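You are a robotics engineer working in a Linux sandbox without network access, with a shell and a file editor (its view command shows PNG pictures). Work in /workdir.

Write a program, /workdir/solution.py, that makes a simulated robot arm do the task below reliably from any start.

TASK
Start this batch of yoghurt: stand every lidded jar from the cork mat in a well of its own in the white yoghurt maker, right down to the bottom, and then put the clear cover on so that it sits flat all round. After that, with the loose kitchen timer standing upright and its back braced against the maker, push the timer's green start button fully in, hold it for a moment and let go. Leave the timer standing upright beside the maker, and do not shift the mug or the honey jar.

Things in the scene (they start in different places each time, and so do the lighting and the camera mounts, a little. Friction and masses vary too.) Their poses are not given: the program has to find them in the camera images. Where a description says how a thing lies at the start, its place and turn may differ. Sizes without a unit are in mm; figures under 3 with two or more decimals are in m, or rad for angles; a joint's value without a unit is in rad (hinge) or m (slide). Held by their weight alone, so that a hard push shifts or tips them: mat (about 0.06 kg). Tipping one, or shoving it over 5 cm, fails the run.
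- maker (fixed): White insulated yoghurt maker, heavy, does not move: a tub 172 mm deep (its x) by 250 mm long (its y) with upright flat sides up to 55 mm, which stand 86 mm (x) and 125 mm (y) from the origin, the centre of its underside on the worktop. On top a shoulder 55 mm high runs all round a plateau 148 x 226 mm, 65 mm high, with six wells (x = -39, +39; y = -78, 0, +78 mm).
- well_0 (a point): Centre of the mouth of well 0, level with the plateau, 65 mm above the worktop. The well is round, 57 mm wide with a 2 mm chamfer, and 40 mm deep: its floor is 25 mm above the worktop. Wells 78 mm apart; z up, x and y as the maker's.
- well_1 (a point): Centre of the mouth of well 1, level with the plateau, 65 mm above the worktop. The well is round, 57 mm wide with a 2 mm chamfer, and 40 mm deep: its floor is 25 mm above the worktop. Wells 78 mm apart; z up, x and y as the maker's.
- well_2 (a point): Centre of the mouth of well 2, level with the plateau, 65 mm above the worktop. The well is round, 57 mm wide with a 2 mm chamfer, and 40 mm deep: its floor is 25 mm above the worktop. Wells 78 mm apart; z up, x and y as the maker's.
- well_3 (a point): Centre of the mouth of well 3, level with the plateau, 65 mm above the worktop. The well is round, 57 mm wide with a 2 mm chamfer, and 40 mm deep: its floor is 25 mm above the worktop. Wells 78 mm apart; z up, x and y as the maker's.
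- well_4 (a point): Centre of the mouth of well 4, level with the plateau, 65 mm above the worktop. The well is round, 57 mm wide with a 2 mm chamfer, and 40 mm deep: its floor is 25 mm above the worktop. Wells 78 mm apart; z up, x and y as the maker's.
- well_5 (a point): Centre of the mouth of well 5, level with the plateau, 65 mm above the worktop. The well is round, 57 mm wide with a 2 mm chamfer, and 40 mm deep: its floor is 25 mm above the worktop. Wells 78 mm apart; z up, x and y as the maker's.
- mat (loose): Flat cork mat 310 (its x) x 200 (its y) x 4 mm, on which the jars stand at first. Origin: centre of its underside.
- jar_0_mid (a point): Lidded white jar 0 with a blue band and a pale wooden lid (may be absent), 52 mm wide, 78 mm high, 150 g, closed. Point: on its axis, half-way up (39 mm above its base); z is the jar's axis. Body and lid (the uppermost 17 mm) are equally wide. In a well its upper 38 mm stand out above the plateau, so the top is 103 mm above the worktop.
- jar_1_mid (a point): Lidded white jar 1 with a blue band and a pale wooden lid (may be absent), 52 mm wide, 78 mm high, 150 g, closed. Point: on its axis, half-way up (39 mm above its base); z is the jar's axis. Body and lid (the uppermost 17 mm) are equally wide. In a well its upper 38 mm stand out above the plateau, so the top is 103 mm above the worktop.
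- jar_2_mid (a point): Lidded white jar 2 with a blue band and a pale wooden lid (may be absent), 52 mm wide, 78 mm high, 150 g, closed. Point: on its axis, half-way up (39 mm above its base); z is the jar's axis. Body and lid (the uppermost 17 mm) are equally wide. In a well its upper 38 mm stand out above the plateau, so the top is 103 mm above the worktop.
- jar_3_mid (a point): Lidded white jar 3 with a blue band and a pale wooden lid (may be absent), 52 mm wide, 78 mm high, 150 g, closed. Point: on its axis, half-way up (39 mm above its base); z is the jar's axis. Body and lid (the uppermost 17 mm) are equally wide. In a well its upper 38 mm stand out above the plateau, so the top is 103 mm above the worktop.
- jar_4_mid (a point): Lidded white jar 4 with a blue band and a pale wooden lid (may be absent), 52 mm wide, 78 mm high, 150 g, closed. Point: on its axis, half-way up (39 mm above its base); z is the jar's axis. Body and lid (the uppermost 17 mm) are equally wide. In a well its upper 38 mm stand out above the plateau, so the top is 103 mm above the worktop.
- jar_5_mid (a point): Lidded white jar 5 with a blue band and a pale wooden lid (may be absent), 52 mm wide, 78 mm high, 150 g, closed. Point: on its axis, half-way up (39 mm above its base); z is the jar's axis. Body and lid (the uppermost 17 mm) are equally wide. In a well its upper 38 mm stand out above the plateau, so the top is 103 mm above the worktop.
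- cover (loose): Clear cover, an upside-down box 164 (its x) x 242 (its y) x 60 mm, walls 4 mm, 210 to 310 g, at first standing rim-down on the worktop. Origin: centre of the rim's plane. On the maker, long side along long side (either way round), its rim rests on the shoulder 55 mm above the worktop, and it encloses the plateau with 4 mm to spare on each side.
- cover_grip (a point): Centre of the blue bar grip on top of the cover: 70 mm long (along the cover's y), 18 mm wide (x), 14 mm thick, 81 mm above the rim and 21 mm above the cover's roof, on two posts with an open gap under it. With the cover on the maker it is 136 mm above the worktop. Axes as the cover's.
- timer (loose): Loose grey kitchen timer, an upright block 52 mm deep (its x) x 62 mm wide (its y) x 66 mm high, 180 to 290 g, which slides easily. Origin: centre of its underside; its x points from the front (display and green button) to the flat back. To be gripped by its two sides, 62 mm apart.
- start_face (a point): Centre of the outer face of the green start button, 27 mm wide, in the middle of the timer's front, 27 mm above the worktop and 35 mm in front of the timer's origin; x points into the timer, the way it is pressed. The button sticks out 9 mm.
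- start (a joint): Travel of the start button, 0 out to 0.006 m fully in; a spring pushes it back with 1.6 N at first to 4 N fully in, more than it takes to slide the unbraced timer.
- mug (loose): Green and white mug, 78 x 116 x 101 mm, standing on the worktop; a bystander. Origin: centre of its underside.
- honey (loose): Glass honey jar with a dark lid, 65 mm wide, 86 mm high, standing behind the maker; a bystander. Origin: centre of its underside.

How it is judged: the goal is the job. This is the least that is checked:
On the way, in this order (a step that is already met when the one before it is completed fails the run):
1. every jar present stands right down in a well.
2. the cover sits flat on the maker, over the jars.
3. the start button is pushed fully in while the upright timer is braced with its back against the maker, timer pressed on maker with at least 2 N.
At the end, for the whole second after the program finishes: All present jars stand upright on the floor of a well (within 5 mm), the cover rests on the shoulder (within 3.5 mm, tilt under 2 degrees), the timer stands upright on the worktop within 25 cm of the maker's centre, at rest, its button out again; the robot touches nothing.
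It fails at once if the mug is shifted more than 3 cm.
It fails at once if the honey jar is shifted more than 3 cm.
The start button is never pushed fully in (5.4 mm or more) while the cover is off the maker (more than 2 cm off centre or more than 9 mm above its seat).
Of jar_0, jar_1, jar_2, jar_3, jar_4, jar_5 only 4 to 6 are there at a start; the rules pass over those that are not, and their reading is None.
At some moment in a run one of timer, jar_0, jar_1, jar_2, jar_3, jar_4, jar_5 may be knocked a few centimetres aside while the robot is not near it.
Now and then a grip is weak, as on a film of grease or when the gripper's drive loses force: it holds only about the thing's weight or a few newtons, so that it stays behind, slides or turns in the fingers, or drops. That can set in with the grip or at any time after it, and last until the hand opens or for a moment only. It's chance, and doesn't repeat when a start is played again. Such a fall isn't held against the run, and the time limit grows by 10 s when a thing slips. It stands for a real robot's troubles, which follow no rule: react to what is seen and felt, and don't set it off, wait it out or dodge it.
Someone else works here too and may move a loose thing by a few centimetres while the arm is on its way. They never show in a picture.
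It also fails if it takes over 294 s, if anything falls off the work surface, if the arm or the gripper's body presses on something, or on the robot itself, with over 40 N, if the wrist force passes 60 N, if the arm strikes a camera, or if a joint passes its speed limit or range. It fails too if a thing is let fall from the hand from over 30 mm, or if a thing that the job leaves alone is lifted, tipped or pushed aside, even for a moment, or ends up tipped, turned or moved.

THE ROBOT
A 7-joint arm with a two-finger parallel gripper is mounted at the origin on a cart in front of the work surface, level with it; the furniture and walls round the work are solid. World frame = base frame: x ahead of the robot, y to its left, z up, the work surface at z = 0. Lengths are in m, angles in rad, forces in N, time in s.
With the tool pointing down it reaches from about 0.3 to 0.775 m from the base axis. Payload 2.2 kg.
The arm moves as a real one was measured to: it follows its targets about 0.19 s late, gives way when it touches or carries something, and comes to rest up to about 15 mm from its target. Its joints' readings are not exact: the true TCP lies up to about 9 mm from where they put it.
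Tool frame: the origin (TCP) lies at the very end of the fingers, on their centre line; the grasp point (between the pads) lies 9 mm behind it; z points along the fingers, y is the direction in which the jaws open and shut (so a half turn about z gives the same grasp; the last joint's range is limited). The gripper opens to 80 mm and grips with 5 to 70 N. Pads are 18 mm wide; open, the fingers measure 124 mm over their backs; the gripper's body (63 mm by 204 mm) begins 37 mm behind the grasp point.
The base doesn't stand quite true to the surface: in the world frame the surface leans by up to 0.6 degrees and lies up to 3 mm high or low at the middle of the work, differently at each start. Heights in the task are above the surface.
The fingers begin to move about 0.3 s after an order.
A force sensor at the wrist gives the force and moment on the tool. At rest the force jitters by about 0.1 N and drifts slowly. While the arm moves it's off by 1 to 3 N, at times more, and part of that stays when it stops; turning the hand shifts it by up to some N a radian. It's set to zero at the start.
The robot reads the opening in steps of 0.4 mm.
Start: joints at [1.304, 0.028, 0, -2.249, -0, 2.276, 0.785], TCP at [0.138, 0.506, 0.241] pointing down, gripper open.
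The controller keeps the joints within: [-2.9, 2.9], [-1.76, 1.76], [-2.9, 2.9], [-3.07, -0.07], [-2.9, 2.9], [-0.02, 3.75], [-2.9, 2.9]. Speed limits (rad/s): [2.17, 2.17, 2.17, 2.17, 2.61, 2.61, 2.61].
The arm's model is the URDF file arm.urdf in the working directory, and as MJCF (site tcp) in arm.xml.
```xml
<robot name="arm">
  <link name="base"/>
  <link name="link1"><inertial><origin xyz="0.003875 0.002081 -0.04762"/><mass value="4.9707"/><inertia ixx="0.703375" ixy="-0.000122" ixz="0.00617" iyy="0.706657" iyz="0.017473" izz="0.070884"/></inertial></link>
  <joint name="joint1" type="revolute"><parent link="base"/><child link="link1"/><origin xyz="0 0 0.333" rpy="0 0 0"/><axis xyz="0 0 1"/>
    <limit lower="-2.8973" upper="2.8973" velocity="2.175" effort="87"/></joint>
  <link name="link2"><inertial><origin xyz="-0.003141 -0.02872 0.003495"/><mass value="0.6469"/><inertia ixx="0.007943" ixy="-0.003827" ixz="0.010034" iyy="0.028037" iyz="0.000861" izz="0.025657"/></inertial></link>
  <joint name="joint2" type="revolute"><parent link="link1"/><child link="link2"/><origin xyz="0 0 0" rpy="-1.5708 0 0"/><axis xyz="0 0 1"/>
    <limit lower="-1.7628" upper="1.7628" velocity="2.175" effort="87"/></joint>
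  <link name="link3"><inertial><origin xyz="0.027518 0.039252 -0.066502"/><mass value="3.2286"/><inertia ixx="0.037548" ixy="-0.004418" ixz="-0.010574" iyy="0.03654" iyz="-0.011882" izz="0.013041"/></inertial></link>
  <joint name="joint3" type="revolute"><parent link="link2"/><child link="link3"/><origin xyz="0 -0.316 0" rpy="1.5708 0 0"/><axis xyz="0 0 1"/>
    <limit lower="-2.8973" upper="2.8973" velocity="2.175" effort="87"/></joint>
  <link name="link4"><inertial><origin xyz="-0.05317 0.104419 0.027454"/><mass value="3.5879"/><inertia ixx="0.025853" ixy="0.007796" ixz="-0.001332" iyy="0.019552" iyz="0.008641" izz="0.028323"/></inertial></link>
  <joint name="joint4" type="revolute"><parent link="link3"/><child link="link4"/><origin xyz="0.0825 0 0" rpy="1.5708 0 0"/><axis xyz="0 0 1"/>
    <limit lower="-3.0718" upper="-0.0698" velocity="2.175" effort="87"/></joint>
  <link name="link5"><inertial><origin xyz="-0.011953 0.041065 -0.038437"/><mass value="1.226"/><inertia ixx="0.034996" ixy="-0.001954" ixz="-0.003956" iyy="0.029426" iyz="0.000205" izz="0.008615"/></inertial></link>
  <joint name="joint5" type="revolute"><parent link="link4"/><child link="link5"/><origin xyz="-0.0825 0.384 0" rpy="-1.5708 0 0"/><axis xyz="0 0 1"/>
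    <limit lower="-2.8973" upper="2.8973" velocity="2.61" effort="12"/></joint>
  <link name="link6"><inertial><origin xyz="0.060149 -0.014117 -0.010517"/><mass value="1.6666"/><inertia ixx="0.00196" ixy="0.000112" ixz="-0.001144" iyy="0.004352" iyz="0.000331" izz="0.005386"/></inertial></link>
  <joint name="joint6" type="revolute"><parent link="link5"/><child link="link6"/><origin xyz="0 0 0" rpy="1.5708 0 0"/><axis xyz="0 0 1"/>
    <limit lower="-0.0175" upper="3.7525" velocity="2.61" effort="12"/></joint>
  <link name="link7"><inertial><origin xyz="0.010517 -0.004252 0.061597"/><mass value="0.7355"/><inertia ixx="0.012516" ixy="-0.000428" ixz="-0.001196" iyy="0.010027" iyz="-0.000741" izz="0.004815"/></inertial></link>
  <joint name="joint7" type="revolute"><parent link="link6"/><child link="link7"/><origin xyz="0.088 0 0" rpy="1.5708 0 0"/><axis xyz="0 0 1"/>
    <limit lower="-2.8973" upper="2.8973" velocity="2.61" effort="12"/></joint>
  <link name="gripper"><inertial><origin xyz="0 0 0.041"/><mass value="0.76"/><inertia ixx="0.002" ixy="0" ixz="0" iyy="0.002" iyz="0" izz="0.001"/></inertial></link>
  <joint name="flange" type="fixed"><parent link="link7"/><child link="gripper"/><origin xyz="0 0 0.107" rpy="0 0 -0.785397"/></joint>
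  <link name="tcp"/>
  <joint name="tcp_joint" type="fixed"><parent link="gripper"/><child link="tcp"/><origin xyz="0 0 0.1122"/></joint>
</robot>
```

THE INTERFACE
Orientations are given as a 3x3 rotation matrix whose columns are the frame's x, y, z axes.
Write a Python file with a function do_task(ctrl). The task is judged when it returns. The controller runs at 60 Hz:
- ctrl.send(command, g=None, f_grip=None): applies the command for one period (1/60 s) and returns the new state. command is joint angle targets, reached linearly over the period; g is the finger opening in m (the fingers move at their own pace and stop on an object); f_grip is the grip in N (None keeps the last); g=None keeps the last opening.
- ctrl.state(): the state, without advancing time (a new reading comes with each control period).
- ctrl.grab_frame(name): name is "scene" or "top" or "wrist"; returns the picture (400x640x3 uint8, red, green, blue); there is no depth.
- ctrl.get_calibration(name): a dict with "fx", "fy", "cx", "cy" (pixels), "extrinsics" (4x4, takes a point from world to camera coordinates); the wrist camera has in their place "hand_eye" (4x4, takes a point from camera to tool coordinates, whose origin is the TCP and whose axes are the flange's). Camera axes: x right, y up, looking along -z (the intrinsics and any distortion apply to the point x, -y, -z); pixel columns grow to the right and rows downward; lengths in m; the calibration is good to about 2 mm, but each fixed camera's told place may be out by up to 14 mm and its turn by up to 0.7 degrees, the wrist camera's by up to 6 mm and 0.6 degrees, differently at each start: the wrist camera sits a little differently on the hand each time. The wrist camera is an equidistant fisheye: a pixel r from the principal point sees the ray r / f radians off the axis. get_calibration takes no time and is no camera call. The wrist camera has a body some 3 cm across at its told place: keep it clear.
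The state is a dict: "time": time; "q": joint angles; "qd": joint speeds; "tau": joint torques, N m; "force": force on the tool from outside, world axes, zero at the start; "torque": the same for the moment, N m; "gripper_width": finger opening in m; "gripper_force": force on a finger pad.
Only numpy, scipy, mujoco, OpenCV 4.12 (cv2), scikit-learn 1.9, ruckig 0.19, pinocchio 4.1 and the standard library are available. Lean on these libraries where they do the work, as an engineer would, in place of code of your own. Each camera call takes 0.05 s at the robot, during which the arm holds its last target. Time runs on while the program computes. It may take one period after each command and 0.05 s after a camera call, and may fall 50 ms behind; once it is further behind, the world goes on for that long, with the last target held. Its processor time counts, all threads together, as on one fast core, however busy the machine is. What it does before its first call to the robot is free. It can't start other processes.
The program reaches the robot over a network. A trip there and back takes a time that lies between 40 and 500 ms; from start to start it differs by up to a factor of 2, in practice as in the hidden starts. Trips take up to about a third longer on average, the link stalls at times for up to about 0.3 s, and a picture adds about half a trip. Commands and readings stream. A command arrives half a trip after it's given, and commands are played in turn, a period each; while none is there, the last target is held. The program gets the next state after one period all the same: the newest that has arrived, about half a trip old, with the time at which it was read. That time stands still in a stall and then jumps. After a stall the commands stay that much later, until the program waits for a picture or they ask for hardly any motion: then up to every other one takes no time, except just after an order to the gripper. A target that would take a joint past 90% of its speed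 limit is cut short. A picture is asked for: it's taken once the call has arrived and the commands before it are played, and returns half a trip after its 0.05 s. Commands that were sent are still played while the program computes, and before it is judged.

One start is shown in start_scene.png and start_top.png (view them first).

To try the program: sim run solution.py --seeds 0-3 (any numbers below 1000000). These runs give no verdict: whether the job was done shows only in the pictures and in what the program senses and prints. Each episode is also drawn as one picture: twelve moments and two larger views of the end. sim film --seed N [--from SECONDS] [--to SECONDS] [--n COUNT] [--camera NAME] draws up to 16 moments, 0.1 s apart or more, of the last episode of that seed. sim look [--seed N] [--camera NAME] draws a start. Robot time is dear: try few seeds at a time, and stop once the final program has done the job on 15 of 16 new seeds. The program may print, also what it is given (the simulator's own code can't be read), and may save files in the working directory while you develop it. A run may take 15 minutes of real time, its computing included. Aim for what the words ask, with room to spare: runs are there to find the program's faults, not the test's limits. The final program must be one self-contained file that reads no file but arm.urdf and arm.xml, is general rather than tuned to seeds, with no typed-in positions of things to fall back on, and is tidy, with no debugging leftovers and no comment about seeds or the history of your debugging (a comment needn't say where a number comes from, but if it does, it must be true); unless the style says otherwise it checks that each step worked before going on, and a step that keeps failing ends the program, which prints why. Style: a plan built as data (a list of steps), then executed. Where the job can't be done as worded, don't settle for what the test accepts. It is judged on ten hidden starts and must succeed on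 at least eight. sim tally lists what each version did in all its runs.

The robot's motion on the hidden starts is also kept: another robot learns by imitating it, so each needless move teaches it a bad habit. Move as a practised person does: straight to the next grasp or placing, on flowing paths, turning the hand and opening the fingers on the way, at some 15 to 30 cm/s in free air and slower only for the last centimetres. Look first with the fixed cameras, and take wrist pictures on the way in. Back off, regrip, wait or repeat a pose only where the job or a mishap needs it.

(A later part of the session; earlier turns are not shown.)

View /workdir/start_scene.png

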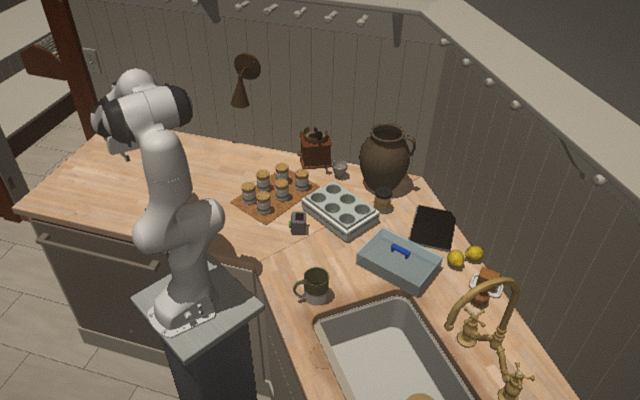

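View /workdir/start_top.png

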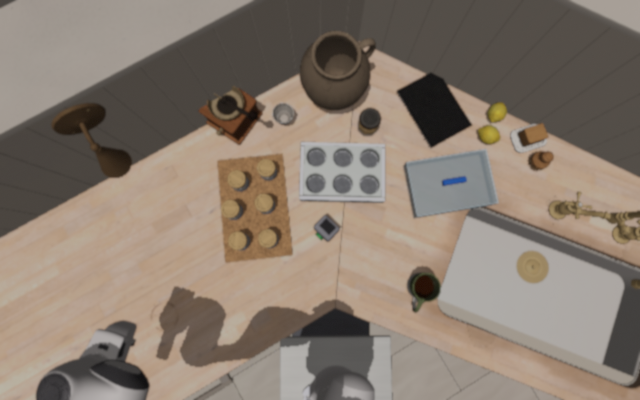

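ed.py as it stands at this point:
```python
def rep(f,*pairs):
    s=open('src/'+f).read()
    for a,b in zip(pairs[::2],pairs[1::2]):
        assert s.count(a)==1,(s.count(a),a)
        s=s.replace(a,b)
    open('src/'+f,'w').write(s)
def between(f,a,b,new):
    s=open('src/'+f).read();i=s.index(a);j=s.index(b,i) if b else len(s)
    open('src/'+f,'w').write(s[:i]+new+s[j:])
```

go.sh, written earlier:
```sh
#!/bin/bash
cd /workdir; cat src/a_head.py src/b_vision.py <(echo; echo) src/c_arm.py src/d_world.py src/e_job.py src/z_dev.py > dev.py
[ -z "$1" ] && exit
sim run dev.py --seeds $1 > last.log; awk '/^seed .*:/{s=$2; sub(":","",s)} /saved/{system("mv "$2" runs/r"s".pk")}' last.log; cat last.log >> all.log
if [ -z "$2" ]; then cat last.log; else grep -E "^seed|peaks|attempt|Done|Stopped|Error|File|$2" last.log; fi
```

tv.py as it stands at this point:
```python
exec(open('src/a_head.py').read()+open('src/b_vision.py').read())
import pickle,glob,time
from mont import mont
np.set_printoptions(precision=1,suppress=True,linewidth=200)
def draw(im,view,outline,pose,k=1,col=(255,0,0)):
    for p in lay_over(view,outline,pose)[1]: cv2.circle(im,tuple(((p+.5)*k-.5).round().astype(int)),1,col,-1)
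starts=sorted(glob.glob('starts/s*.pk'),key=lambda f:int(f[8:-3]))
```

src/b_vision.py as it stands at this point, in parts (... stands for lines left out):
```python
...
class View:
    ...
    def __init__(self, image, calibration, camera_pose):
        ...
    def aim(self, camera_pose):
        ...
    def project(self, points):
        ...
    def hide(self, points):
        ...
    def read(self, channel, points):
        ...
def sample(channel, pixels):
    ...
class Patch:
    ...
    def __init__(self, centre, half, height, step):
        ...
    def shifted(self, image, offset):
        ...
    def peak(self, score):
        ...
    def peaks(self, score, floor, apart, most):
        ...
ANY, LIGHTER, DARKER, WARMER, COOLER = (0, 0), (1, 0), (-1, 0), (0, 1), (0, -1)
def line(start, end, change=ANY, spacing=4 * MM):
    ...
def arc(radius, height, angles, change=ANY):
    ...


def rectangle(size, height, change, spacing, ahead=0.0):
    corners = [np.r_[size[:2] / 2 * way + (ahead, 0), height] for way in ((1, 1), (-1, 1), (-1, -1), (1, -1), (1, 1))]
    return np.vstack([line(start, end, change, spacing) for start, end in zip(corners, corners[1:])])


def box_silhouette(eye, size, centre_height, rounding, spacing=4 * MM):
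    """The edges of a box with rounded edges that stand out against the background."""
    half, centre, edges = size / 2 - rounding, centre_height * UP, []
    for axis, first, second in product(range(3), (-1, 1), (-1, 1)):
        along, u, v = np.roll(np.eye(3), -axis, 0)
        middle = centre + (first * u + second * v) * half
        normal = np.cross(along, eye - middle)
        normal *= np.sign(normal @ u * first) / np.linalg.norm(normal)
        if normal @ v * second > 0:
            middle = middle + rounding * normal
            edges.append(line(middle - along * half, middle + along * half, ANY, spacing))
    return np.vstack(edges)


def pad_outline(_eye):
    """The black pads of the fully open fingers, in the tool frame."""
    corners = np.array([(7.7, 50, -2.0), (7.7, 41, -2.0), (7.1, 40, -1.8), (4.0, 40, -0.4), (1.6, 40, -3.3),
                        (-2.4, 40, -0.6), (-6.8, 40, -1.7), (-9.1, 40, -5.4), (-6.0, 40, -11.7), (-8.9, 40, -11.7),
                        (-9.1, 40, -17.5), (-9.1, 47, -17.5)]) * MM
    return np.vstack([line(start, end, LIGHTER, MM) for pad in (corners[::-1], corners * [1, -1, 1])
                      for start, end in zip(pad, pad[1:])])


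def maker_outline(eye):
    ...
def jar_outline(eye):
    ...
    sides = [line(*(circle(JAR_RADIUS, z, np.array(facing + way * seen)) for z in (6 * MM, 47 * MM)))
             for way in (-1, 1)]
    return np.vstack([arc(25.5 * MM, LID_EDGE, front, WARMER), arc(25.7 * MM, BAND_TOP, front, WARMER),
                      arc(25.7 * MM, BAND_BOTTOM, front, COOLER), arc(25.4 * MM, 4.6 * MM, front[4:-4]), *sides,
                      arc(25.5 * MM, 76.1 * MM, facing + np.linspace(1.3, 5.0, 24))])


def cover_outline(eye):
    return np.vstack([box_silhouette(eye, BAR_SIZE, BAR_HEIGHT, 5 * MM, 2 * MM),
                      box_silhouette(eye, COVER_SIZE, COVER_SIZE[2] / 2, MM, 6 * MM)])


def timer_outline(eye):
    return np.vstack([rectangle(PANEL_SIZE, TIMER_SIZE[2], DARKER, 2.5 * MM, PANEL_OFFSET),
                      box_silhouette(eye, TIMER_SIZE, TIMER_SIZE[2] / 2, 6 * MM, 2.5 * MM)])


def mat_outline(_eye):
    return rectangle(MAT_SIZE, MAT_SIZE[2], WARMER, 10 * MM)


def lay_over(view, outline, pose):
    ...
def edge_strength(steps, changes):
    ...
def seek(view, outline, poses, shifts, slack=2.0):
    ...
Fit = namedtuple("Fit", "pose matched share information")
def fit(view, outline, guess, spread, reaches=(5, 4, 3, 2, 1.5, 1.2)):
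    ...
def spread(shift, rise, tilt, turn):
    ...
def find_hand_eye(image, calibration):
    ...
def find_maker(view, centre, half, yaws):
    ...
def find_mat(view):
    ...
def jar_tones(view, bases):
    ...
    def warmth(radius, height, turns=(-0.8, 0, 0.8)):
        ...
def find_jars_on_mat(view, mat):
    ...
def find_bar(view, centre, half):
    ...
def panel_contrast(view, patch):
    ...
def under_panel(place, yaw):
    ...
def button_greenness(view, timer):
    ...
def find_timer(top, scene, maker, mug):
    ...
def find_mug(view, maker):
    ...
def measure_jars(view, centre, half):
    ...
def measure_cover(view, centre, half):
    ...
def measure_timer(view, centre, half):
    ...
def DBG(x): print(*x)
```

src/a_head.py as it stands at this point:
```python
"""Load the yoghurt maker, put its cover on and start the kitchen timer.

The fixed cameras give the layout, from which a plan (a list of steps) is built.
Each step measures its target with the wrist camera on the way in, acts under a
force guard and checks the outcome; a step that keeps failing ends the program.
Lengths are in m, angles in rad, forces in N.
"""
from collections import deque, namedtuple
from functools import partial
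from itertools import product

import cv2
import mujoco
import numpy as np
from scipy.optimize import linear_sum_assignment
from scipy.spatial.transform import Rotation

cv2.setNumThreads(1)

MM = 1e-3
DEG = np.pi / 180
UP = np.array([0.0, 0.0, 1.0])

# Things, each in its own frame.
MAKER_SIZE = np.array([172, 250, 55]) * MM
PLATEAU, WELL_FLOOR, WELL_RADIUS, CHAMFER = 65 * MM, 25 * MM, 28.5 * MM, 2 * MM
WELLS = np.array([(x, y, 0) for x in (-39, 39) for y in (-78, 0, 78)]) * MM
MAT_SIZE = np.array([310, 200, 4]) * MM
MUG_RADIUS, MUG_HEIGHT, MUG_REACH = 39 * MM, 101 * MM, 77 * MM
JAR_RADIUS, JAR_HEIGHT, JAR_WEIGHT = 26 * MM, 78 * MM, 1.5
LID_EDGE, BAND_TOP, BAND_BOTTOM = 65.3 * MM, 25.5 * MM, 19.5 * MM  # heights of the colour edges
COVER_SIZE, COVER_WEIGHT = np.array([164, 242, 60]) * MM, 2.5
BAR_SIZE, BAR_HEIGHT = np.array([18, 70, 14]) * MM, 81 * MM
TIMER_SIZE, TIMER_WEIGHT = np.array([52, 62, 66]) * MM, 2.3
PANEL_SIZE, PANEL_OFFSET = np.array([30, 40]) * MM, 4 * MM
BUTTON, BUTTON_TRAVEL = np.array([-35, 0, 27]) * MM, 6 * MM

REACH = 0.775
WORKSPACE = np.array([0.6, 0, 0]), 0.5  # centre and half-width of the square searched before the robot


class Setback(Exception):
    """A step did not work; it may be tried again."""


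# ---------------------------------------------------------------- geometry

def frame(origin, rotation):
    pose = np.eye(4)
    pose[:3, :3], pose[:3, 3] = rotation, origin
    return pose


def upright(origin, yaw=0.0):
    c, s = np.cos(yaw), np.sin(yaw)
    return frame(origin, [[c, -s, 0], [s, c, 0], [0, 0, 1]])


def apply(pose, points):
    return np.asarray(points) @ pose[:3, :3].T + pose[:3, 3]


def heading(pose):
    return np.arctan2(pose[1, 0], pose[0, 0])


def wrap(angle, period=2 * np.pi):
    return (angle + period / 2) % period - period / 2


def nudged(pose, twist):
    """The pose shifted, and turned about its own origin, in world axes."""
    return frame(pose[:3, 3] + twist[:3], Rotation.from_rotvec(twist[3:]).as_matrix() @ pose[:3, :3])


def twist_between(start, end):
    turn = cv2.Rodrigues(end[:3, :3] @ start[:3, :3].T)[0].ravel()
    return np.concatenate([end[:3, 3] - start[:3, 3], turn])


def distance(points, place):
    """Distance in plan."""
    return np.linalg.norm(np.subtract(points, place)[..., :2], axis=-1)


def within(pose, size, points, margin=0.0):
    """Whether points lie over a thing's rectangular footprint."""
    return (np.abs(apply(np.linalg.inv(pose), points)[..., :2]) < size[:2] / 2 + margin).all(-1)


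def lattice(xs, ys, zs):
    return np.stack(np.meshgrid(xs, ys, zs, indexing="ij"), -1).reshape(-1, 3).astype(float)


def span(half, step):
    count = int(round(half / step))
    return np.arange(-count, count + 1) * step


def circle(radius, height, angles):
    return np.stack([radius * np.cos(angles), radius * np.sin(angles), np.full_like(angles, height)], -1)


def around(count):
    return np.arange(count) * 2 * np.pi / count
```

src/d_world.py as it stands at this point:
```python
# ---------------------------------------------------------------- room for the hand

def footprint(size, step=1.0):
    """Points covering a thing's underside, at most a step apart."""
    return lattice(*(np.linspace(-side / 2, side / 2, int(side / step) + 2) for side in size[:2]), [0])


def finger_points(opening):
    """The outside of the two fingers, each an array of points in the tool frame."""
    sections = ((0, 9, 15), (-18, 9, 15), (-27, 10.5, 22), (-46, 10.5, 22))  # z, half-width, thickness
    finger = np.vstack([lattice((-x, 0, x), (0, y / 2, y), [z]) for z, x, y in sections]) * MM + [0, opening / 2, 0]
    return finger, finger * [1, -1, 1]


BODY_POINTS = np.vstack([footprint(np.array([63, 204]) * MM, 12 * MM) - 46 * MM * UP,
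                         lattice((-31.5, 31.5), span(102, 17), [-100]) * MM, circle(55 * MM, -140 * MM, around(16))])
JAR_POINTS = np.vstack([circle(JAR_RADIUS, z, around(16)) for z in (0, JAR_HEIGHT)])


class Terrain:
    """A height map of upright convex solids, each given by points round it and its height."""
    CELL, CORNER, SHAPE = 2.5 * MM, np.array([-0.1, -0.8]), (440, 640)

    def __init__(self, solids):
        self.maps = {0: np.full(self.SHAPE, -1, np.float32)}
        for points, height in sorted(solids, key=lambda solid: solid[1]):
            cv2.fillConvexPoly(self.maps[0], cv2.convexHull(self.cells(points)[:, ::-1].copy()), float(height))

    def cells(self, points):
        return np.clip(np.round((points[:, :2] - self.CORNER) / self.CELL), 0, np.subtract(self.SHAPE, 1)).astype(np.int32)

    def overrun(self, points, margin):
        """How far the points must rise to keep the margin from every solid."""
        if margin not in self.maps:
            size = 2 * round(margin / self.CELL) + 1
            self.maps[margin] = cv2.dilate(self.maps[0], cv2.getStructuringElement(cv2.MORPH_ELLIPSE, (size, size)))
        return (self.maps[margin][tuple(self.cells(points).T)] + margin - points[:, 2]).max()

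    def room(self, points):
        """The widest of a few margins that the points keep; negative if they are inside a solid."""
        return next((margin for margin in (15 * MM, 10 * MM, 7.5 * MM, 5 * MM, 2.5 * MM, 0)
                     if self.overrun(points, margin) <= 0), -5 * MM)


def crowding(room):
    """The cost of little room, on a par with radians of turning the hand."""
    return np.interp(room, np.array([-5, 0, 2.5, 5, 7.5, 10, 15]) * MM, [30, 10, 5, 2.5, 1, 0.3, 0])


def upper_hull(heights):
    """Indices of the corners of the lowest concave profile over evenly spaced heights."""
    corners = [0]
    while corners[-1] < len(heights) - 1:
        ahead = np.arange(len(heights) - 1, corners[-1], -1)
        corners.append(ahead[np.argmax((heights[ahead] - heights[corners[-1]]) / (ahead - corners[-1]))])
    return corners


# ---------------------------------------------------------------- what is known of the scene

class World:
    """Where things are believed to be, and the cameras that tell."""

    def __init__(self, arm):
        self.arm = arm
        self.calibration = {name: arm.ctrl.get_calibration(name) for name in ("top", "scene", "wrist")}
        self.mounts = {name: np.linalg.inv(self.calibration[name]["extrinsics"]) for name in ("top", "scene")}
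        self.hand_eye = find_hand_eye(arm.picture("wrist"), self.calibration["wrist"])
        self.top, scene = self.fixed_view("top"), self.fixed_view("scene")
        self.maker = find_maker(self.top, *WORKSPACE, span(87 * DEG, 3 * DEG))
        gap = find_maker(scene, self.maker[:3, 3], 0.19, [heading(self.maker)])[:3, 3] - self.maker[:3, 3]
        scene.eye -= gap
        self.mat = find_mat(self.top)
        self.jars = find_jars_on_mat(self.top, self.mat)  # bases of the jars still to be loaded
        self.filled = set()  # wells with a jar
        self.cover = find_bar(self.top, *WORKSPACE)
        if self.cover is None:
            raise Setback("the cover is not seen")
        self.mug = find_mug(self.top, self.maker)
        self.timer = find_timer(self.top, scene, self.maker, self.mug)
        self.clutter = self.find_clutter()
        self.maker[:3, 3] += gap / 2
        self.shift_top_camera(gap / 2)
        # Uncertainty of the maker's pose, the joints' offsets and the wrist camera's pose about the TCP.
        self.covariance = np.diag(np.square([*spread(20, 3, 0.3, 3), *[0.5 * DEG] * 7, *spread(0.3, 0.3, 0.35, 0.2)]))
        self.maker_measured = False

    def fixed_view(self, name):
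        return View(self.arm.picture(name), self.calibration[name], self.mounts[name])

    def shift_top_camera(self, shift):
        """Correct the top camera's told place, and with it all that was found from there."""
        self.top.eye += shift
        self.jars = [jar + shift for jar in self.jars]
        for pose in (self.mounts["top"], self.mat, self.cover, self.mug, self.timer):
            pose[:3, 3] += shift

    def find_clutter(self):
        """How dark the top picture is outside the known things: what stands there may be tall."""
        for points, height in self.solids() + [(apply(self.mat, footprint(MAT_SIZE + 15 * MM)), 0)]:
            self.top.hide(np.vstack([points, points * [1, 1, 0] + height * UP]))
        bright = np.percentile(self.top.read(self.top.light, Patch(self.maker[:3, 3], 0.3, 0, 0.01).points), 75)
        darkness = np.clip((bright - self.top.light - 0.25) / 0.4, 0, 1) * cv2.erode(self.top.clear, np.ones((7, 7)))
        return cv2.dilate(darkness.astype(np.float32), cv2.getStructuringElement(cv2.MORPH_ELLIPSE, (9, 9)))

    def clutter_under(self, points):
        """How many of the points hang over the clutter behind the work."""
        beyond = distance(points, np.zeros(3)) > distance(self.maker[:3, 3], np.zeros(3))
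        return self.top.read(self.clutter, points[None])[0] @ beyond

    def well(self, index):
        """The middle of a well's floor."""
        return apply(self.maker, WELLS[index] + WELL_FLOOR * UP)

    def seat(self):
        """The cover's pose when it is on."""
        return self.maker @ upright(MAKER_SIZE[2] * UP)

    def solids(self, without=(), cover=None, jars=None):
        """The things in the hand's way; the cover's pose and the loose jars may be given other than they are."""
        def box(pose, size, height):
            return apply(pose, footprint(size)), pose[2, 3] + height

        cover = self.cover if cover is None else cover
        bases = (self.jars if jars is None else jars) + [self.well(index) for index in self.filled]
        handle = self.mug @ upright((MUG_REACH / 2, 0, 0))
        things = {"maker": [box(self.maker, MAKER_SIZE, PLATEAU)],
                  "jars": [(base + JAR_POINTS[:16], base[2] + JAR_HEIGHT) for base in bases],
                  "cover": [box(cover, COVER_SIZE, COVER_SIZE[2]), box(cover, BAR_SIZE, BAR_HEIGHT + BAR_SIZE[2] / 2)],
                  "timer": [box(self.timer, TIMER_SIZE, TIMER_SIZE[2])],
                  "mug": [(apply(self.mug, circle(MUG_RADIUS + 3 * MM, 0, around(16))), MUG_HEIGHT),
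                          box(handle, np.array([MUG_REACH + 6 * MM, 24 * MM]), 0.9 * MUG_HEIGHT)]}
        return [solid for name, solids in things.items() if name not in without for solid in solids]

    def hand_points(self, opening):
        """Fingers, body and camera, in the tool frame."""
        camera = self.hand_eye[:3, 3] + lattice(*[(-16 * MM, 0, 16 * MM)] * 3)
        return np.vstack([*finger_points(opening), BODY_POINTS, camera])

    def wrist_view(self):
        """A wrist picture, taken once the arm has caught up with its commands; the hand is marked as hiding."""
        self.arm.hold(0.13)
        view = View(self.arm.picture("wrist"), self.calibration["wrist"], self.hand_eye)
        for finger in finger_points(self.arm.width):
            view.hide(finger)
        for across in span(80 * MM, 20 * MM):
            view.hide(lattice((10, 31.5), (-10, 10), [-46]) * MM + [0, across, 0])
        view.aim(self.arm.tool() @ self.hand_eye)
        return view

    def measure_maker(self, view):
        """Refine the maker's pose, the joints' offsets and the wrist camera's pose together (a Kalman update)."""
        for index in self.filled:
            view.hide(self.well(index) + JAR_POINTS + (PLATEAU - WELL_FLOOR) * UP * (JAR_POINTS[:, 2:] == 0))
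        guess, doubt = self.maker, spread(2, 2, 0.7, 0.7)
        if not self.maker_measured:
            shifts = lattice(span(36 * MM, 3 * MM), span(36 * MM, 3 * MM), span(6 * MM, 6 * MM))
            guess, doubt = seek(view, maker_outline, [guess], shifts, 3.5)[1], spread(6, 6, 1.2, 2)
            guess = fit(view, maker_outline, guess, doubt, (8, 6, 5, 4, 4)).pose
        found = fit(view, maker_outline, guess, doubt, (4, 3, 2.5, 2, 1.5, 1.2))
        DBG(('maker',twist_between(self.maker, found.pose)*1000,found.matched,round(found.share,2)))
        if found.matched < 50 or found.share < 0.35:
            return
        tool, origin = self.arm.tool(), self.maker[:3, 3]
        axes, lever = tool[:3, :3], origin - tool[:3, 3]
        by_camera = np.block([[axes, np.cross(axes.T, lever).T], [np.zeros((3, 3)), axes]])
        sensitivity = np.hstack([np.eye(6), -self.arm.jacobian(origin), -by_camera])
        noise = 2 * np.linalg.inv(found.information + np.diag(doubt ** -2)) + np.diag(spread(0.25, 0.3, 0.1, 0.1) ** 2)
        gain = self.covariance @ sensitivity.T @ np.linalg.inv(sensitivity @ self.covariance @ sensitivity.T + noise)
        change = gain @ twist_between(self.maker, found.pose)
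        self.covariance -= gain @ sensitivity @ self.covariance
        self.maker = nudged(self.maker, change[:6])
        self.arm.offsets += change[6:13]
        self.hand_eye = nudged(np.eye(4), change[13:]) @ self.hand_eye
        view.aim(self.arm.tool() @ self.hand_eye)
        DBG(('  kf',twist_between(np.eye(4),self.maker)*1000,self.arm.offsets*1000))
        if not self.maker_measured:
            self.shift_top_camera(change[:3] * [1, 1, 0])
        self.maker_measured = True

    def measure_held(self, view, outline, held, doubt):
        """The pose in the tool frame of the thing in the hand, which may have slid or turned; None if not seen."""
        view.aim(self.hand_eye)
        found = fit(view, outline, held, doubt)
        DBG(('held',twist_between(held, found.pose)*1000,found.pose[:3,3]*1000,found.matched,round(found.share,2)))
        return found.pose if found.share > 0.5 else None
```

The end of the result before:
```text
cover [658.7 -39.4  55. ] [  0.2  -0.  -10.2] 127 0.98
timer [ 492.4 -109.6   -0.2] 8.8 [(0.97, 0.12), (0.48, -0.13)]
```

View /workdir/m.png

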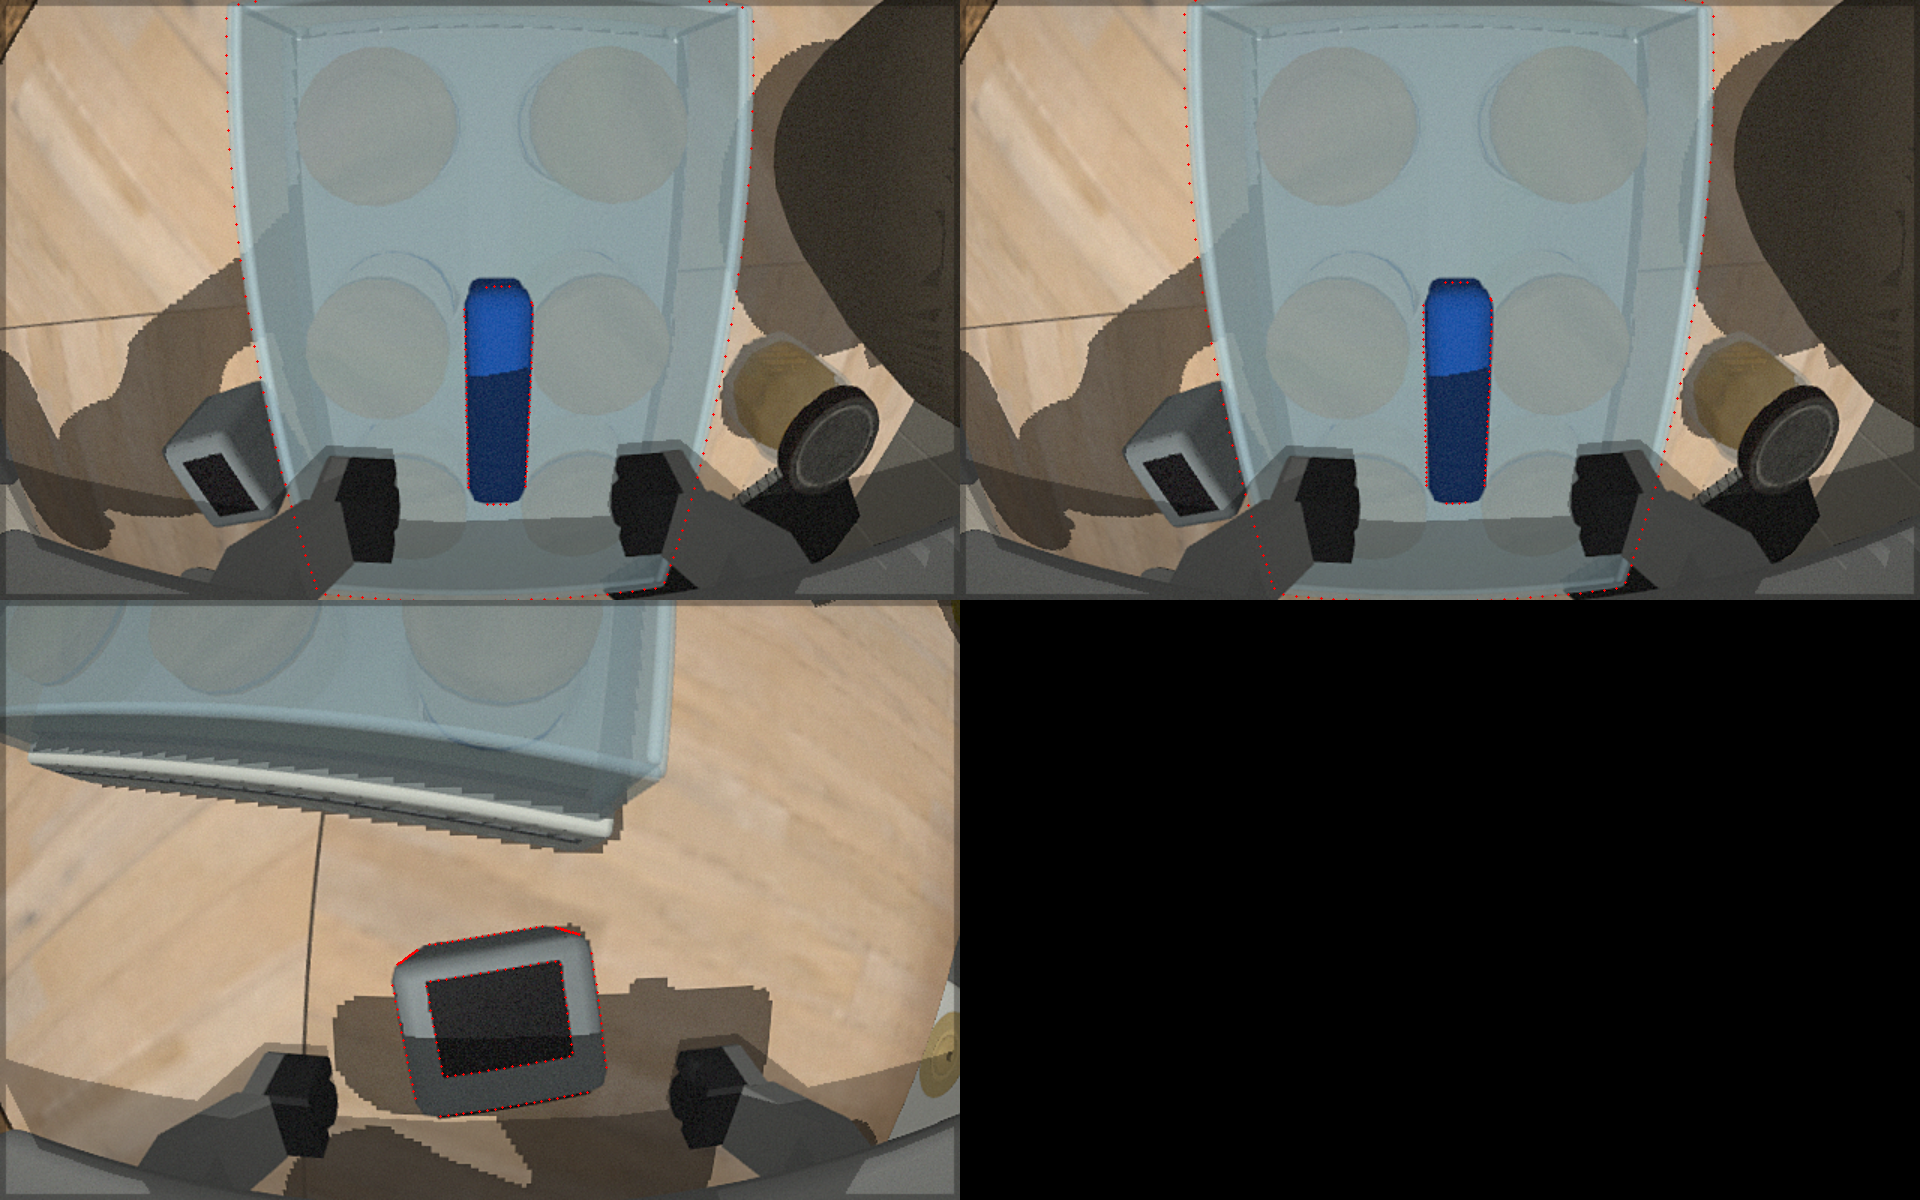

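```bash
cd /workdir; python - <<'E'
exec(open('ov.py').read())
ims=[]
for t,c in((70.2,(.658,-.039,.056)),(63.2,(.587,-.35,0))):
    v=load(0,t);v.clear[:]=1;p=measure_cover(v,np.array(c),.12);s=np.linspace(-.045,.045,900)
    P=apply(p,np.stack(np.broadcast_arrays(s[None,:],-s[:,None],.060),-1));im=np.clip(sample(v.im,v.project(P))*2.,0,255).astype('uint8');im[50::100,::5]=(255,0,0);im[::5,50::100]=(255,0,0);ims.append(im)
mont(ims)
E
```

View /workdir/m.png

```text
cover [658.8 -38.9  55. ] [  0.1  -0.1 -10.1] 148 0.72
cover [ 586.7 -352.7   -1.5] [-0.1  0.1  1.6] 182 0.88
```

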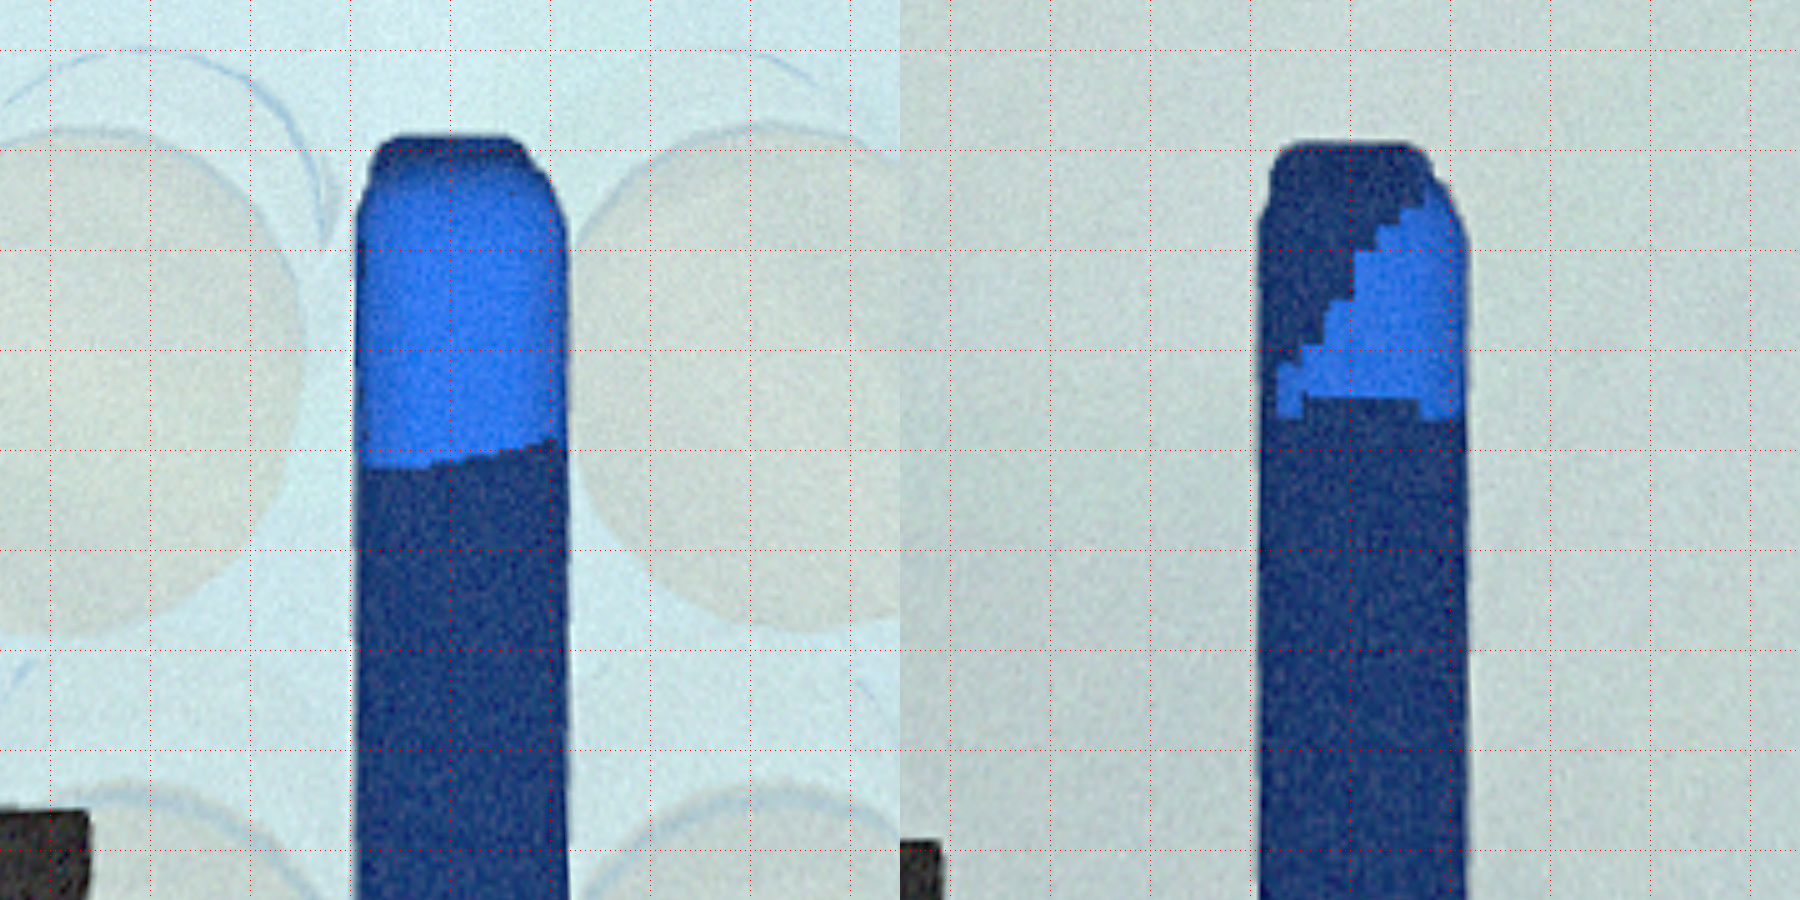

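```bash
cd /workdir; python - <<'E'
from ed import *
between('b_vision.py',"def box_silhouette","def pad_outline",'''def box_silhouette(eye, size, centre_height, rounding, spacing, change=ANY):
    """The edges of a box with rounded edges that stand out against the background; change is towards the box."""
    half, centre, edges = size / 2 - rounding, centre_height * UP, []
    for axis, first, second in product(range(3), (-1, 1), (-1, 1)):
        along, u, v = np.roll(np.eye(3), -axis, 0)
        middle = centre + (first * u + second * v) * half
        outward = np.cross(along, eye - middle)
        way = np.sign(outward @ u * first)
        outward *= way / np.linalg.norm(outward)
        if outward @ v * second > 0:
            middle = middle + rounding * outward
            edges.append(line(middle - way * along * half, middle + way * along * half, change, spacing))
    return np.vstack(edges)


''')
between('b_vision.py',"def cover_outline","def timer_outline",'''def cover_outline(eye):
    bar = box_silhouette(eye, BAR_SIZE, BAR_HEIGHT, 5 * MM, 2 * MM, COOLER)
    if abs(eye[1]) > 0.7 * BAR_SIZE[1]:  # the foot of the nearer post shows beyond the bar's end
        end = np.sign(eye[1])
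        foot = line(*[(x * end, end * POST_REACH, COVER_SIZE[2]) for x in (5 * MM, -5 * MM)], COOLER, 1.5 * MM)
        bar = np.vstack([bar[bar[:, 1] * end < BAR_SIZE[1] / 2 - 5 * MM], foot])
    return np.vstack([bar, box_silhouette(eye, COVER_SIZE, COVER_SIZE[2] / 2, MM, 6 * MM)])


''')
rep('a_head.py',"BAR_SIZE, BAR_HEIGHT = np.array([18, 70, 14]) * MM, 81 * MM","BAR_SIZE, BAR_HEIGHT, POST_REACH = np.array([18, 70, 14]) * MM, 81 * MM, 31 * MM")
rep('d_world.py',"lattice((10, 31.5), (-10, 10), [-46])","lattice((-10, 20), (-10, 10), [-46])")
E
time ./go.sh 3,14,23
```

```text
seed 3: ran (59.32 s, 0.65 s of it while the program computed)
  peaks (forces smoothed over 0.04 s; joint_speed as a share of its limit): {'wrist_N': 16.42, 'joint_speed': 0.71}; upsets: ['cover was moved 25 mm at 23.1 s', 'jar_4 knocked at 34.9 s']
  printed:
    late room -0.005
    0.3 Step(action='look_at_maker', arguments=())
    maker [ 10.6   1.3   4.4 -12.8 -22.2  12.5] 297 0.74
      kf [602.  -30.1  -0.8  -2.8  -2.4  37.3] [-0.6  3.2  0.1 -4.3  5.1 -6.4  0.3]
    timer [439.5  26.6  -4.9] -77.7 [(0.52, -0.14), (0.98, 0.59)]
    3.6 Step(action='brace_timer', arguments=())
    timer [441.2  29.   -3.6] -77.5 [(0.64, -0.24), (0.95, 0.57)]
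    timer plan [  -6.     0.    42.  3141.6    0.     0. ] 0.06 0.01
    grasp [-6.  -0.3 42.2] 0.06162 39.95301067829132 [-0.5  0.1  0.2]
    held [ 0.8  0.5 -0.8 -6.4 -3.9 -0.6] [-5.2  0.5 41.4] 70 0.86
    gap -1.4497023051666444 [-4.4 -0.1 -1.2]
    timer down [ 1.3  0.4 -0.1  8.8 17.7  1.5] [-7.8 -0.2  3.8]
    10.1 Step(action='load_jar', arguments=(5,))
    jar [435.3 300.3   3. ] 130 0.98 38
    jar [349.  355.5   1.4] 124 0.94 20
    jar [371.6 246.9   2.5] 110 0.83 16
    grasp [ 0.5 -0.2 53.1] 0.05135 39.9996292591095 [-0.7 -0.1  0.2]
    held [  0.4  -0.1   0.4   3.3 -13.7   0. ] [ 1.  -0.1 53.5] 105 0.97
    maker [  2.3  -0.7   2.   -7.5 -10.   -0.7] 275 0.7
      kf [603.8 -27.7  -2.1  -0.3  -7.   37.2] [-0.8  9.3  2.7 -1.1  6.9 -5.9  0.5]
    lower [ 1.4 -0.1 -0.1 -0.8 -4.2 -0.5] [-1.6 -0.1  2.7]
    17.8 Step(action='load_jar', arguments=(0,))
    jar [347.1 358.7   0.2] 127 0.96 45
    jar [369.6 250.1   0.4] 122 0.92 25
    grasp [ 1.  -0.2 52.4] 0.05135 39.998257756233215 [-0.5 -0.1  0.1]
    held [ 0.2  0.2  1.  -1.6 -8.4 -0. ] [ 1.2  0.2 53.4] 106 0.98
    maker [-0.8  0.3 -0.8 -1.5  4.3  9. ] 135 0.61
      kf [602.7 -27.7  -2.3   1.5  -6.4  34.9] [-1.1  8.2  1.4 -1.9 13.2 -8.1 -0.9]
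    lower [ 0.2 -0.1 -0.7  0.6 -0.4  0.3] [-1.9  0.6  3. ]
    25.5 Step(action='load_jar', arguments=(1,))
    jar [490.5 389.6   2. ] 128 0.97 38
    grasp [ 0.3 -0.1 54.2] 0.05135 40.000126361846924 [-0.4 -0.2  0.3]
    held [  0.1  -0.    0.3  -1.2 -10.6  -0. ] [ 0.4 -0.  54.5] 107 0.98
    maker [-0.2  0.8  0.1  0.7  0.5 -0.2] 128 0.68
      kf [602.4 -30.3  -2.4   2.8  -6.5  29.2] [-1.   8.2 -4.1 -2.2 17.1 -8.9 -2.9]
    lower [ 0.3  0.  -0.2 -0.1 -0.6 -0.6] [-1.9 -0.1  3.5]
    33.9 Step(action='load_jar', arguments=(2,))
    jar [349.8 356.1   0.3] 126 0.95 38
    grasp [ 0.  -0.3 53.5] 0.05135 39.99481916427612 [-0.6 -0.5  0.7]
    held [-0.   0.2  0.5 -4.4 -7.7 -0. ] [ 0.   0.2 54. ] 104 0.95
    maker [ 0.4 -1.8 -2.   0.3  1.3 -0.2] 47 0.55
    lower [ 1.1  0.2 -0.4 -0.  -2.4 -2.8] [-1.4  0.1  3. ]
    42.2 Step(action='check_mat', arguments=())
    44.5 Step(action='put_cover_on', arguments=())
    cover [ 567.  -323.4   -4.8] [-0.1 -0.5  3.4] 140 0.95
    grasp [ 0.2  0.5 72.3] 0.017775 39.99610662460327 [-0.4  0.   0. ]
    held [-0.2  0.6 -0.4 -8.1  1.6 -1.4] [-0.   0.6 71.9] 81 0.99
    lower [ 0.7  0.1 -0.9 -0.2 -0.1 -4.3] [-1.2 -0.1  1.9]
    cover [603.  -30.1  51.2] [ 0.2 -0.5  1.6] 123 0.99
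    seat [ 0.9  0.3 -1.4 -0.1 -2.2 -1.1]
    51.6 Step(action='press_start', arguments=())
    timer [485.5  23.5  -4. ] 1.9 [(0.78, 0.5), (0.46, -0.0)]
    press gap 3.3405414778402696 0.19846138645775405
    press 12.341876377847461 5.9165151565523475 [  9.3   0.3  -0.6  -0.2 -10.9  -0.3]
    57.6 Step(action='check_timer', arguments=())
    timer [488.5  22.8  -5.2] 1.3 [(0.96, 0.63), (0.62, -0.3)]
    Done after 58 s.
    saved runs/80325075.pk
seed 14: ran (16.12 s, 0.29 s of it while the program computed)
  peaks (forces smoothed over 0.04 s; joint_speed as a share of its limit): {'wrist_N': 4.74, 'joint_speed': 0.43}
  printed:
    late room 0.015
    0.4 Step(action='load_jar', arguments=(5,))
    jar [513.4 352.2   8. ] 130 0.98 37
    jar [599.7 245.   10.1] 129 0.98 32
    jar [513.3 351.6   8.1] 126 0.95 44
    jar [599.6 244.5  10.2] 122 0.92 17
    grasp [-0.5  0.5 54.3] 0.05135 39.891682248562574 [-0.3  0.1  0.1]
    held [  0.4   1.   -0.1 -10.    6.4   0. ] [-0.1  1.  54.2] 100 0.93
    maker [  7.5 -25.3   7.4 -11.9 -28.    7.2] 270 0.9
      kf [602.3 -21.2   0.   -2.7  -2.6 143.2] [ 1.9  6.3  6.  -6.2  6.5 -6.5  0.3]
    lower [ 1.2 -0.1  0.4 -1.1  1.9  3.4] [-1.1  0.2  3. ]
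    10.1 Step(action='load_jar', arguments=(0,))
    jar [651.6 288.6   7.4] 17 0.13 16
    12.2 s, load_jar, attempt 1: no jar is seen under the hand
    12.2 Step(action='load_jar', arguments=(0,))
    jar [651.1 288.7   6.7] 19 0.14 15
    12.8 s, load_jar, attempt 2: no jar is seen under the hand
    12.8 Step(action='load_jar', arguments=(0,))
    jar [646.6 284.9  -1.3] 21 0.16 17
    13.5 s, load_jar, attempt 3: no jar is seen under the hand
    13.5 Step(action='load_jar', arguments=(0,))
    jar [651.5 289.    2.8] 17 0.13 16
    14.1 s, load_jar, attempt 4: no jar is seen under the hand
    14.1 Step(action='load_jar', arguments=(0,))
    jar [645.3 286.4   4.6] 16 0.12 18
    14.8 s, load_jar, attempt 5: no jar is seen under the hand
    Stopped: load_jar keeps failing.
    saved runs/69405685.pk
seed 23: ran (14.01 s, 0.78 s of it while the program computed)
  peaks (forces smoothed over 0.04 s; joint_speed as a share of its limit): {'wrist_N': 21.18, 'joint_speed': 0.34}; upsets: ['cover was moved 27 mm at 3.8 s']
  printed:
    late room 0.0
    0.5 Step(action='look_at_maker', arguments=())
    maker [ -0.   -6.5  10.  -25.8  -9.7  54.7] 181 0.82
      kf [ 665.8  -65.4    1.4   -4.6    0.2 -131.3] [-0.9  8.   1.1 -6.2  9.8 -2.4  1.3]
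    timer [ 455.4 -116.2    0.1] 5.5 [(1.0, -0.02), (0.64, -0.13)]
    4.3 Step(action='brace_timer', arguments=())
    timer [ 456.6 -114.1    0.9] 6.0 [(1.0, 0.13), (0.51, -0.16)]
    timer plan [-6.  0. 42.  0.  0.  0.] 0.0 0.0075
    7.5 s, brace_timer, attempt 1: the fingers came down on something
    7.5 Step(action='brace_timer', arguments=())
    timer [ 457.1 -117.7    0.9] 5.2 [(1.0, 0.12), (0.52, -0.14)]
    timer plan [-6.  0. 42.  0.  0.  0.] 0.0 0.0075
    10.3 s, brace_timer, attempt 2: the fingers came down on something
    10.3 Step(action='brace_timer', arguments=())
    timer [ 456.3 -122.6    0.7] 2.0 [(1.0, 0.12), (0.56, -0.15)]
    timer plan [-6.  0. 42.  0.  0.  0.] 0.0 0
    11.1 s, brace_timer, attempt 3: there is no room for the hand at the timer
    11.1 Step(action='brace_timer', arguments=())
    timer [ 455.8 -122.7    0.9] 1.8 [(1.0, 0.13), (0.54, -0.14)]
    timer plan [-6.  0. 42.  0.  0.  0.] 0.0 0
    11.8 s, brace_timer, attempt 4: there is no room for the hand at the timer
    11.8 Step(action='brace_timer', arguments=())
    timer [ 455.8 -122.6    1.1] 1.8 [(1.0, 0.12), (0.54, -0.15)]
    timer plan [-6.  0. 42.  0.  0.  0.] 0.0 0
    12.6 s, brace_timer, attempt 5: there is no room for the hand at the timer
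    Stopped: brace_timer keeps failing.
    saved runs/75077967.pk
seed 3 drawn, picture: /workdir/pics/film_39_3.png
seed 14 drawn, picture: /workdir/pics/film_39_14.png
seed 23 drawn, picture: /workdir/pics/film_39_23.png
3 run

real	1m20.136s
user	0m0.066s
sys	0m0.016s
```

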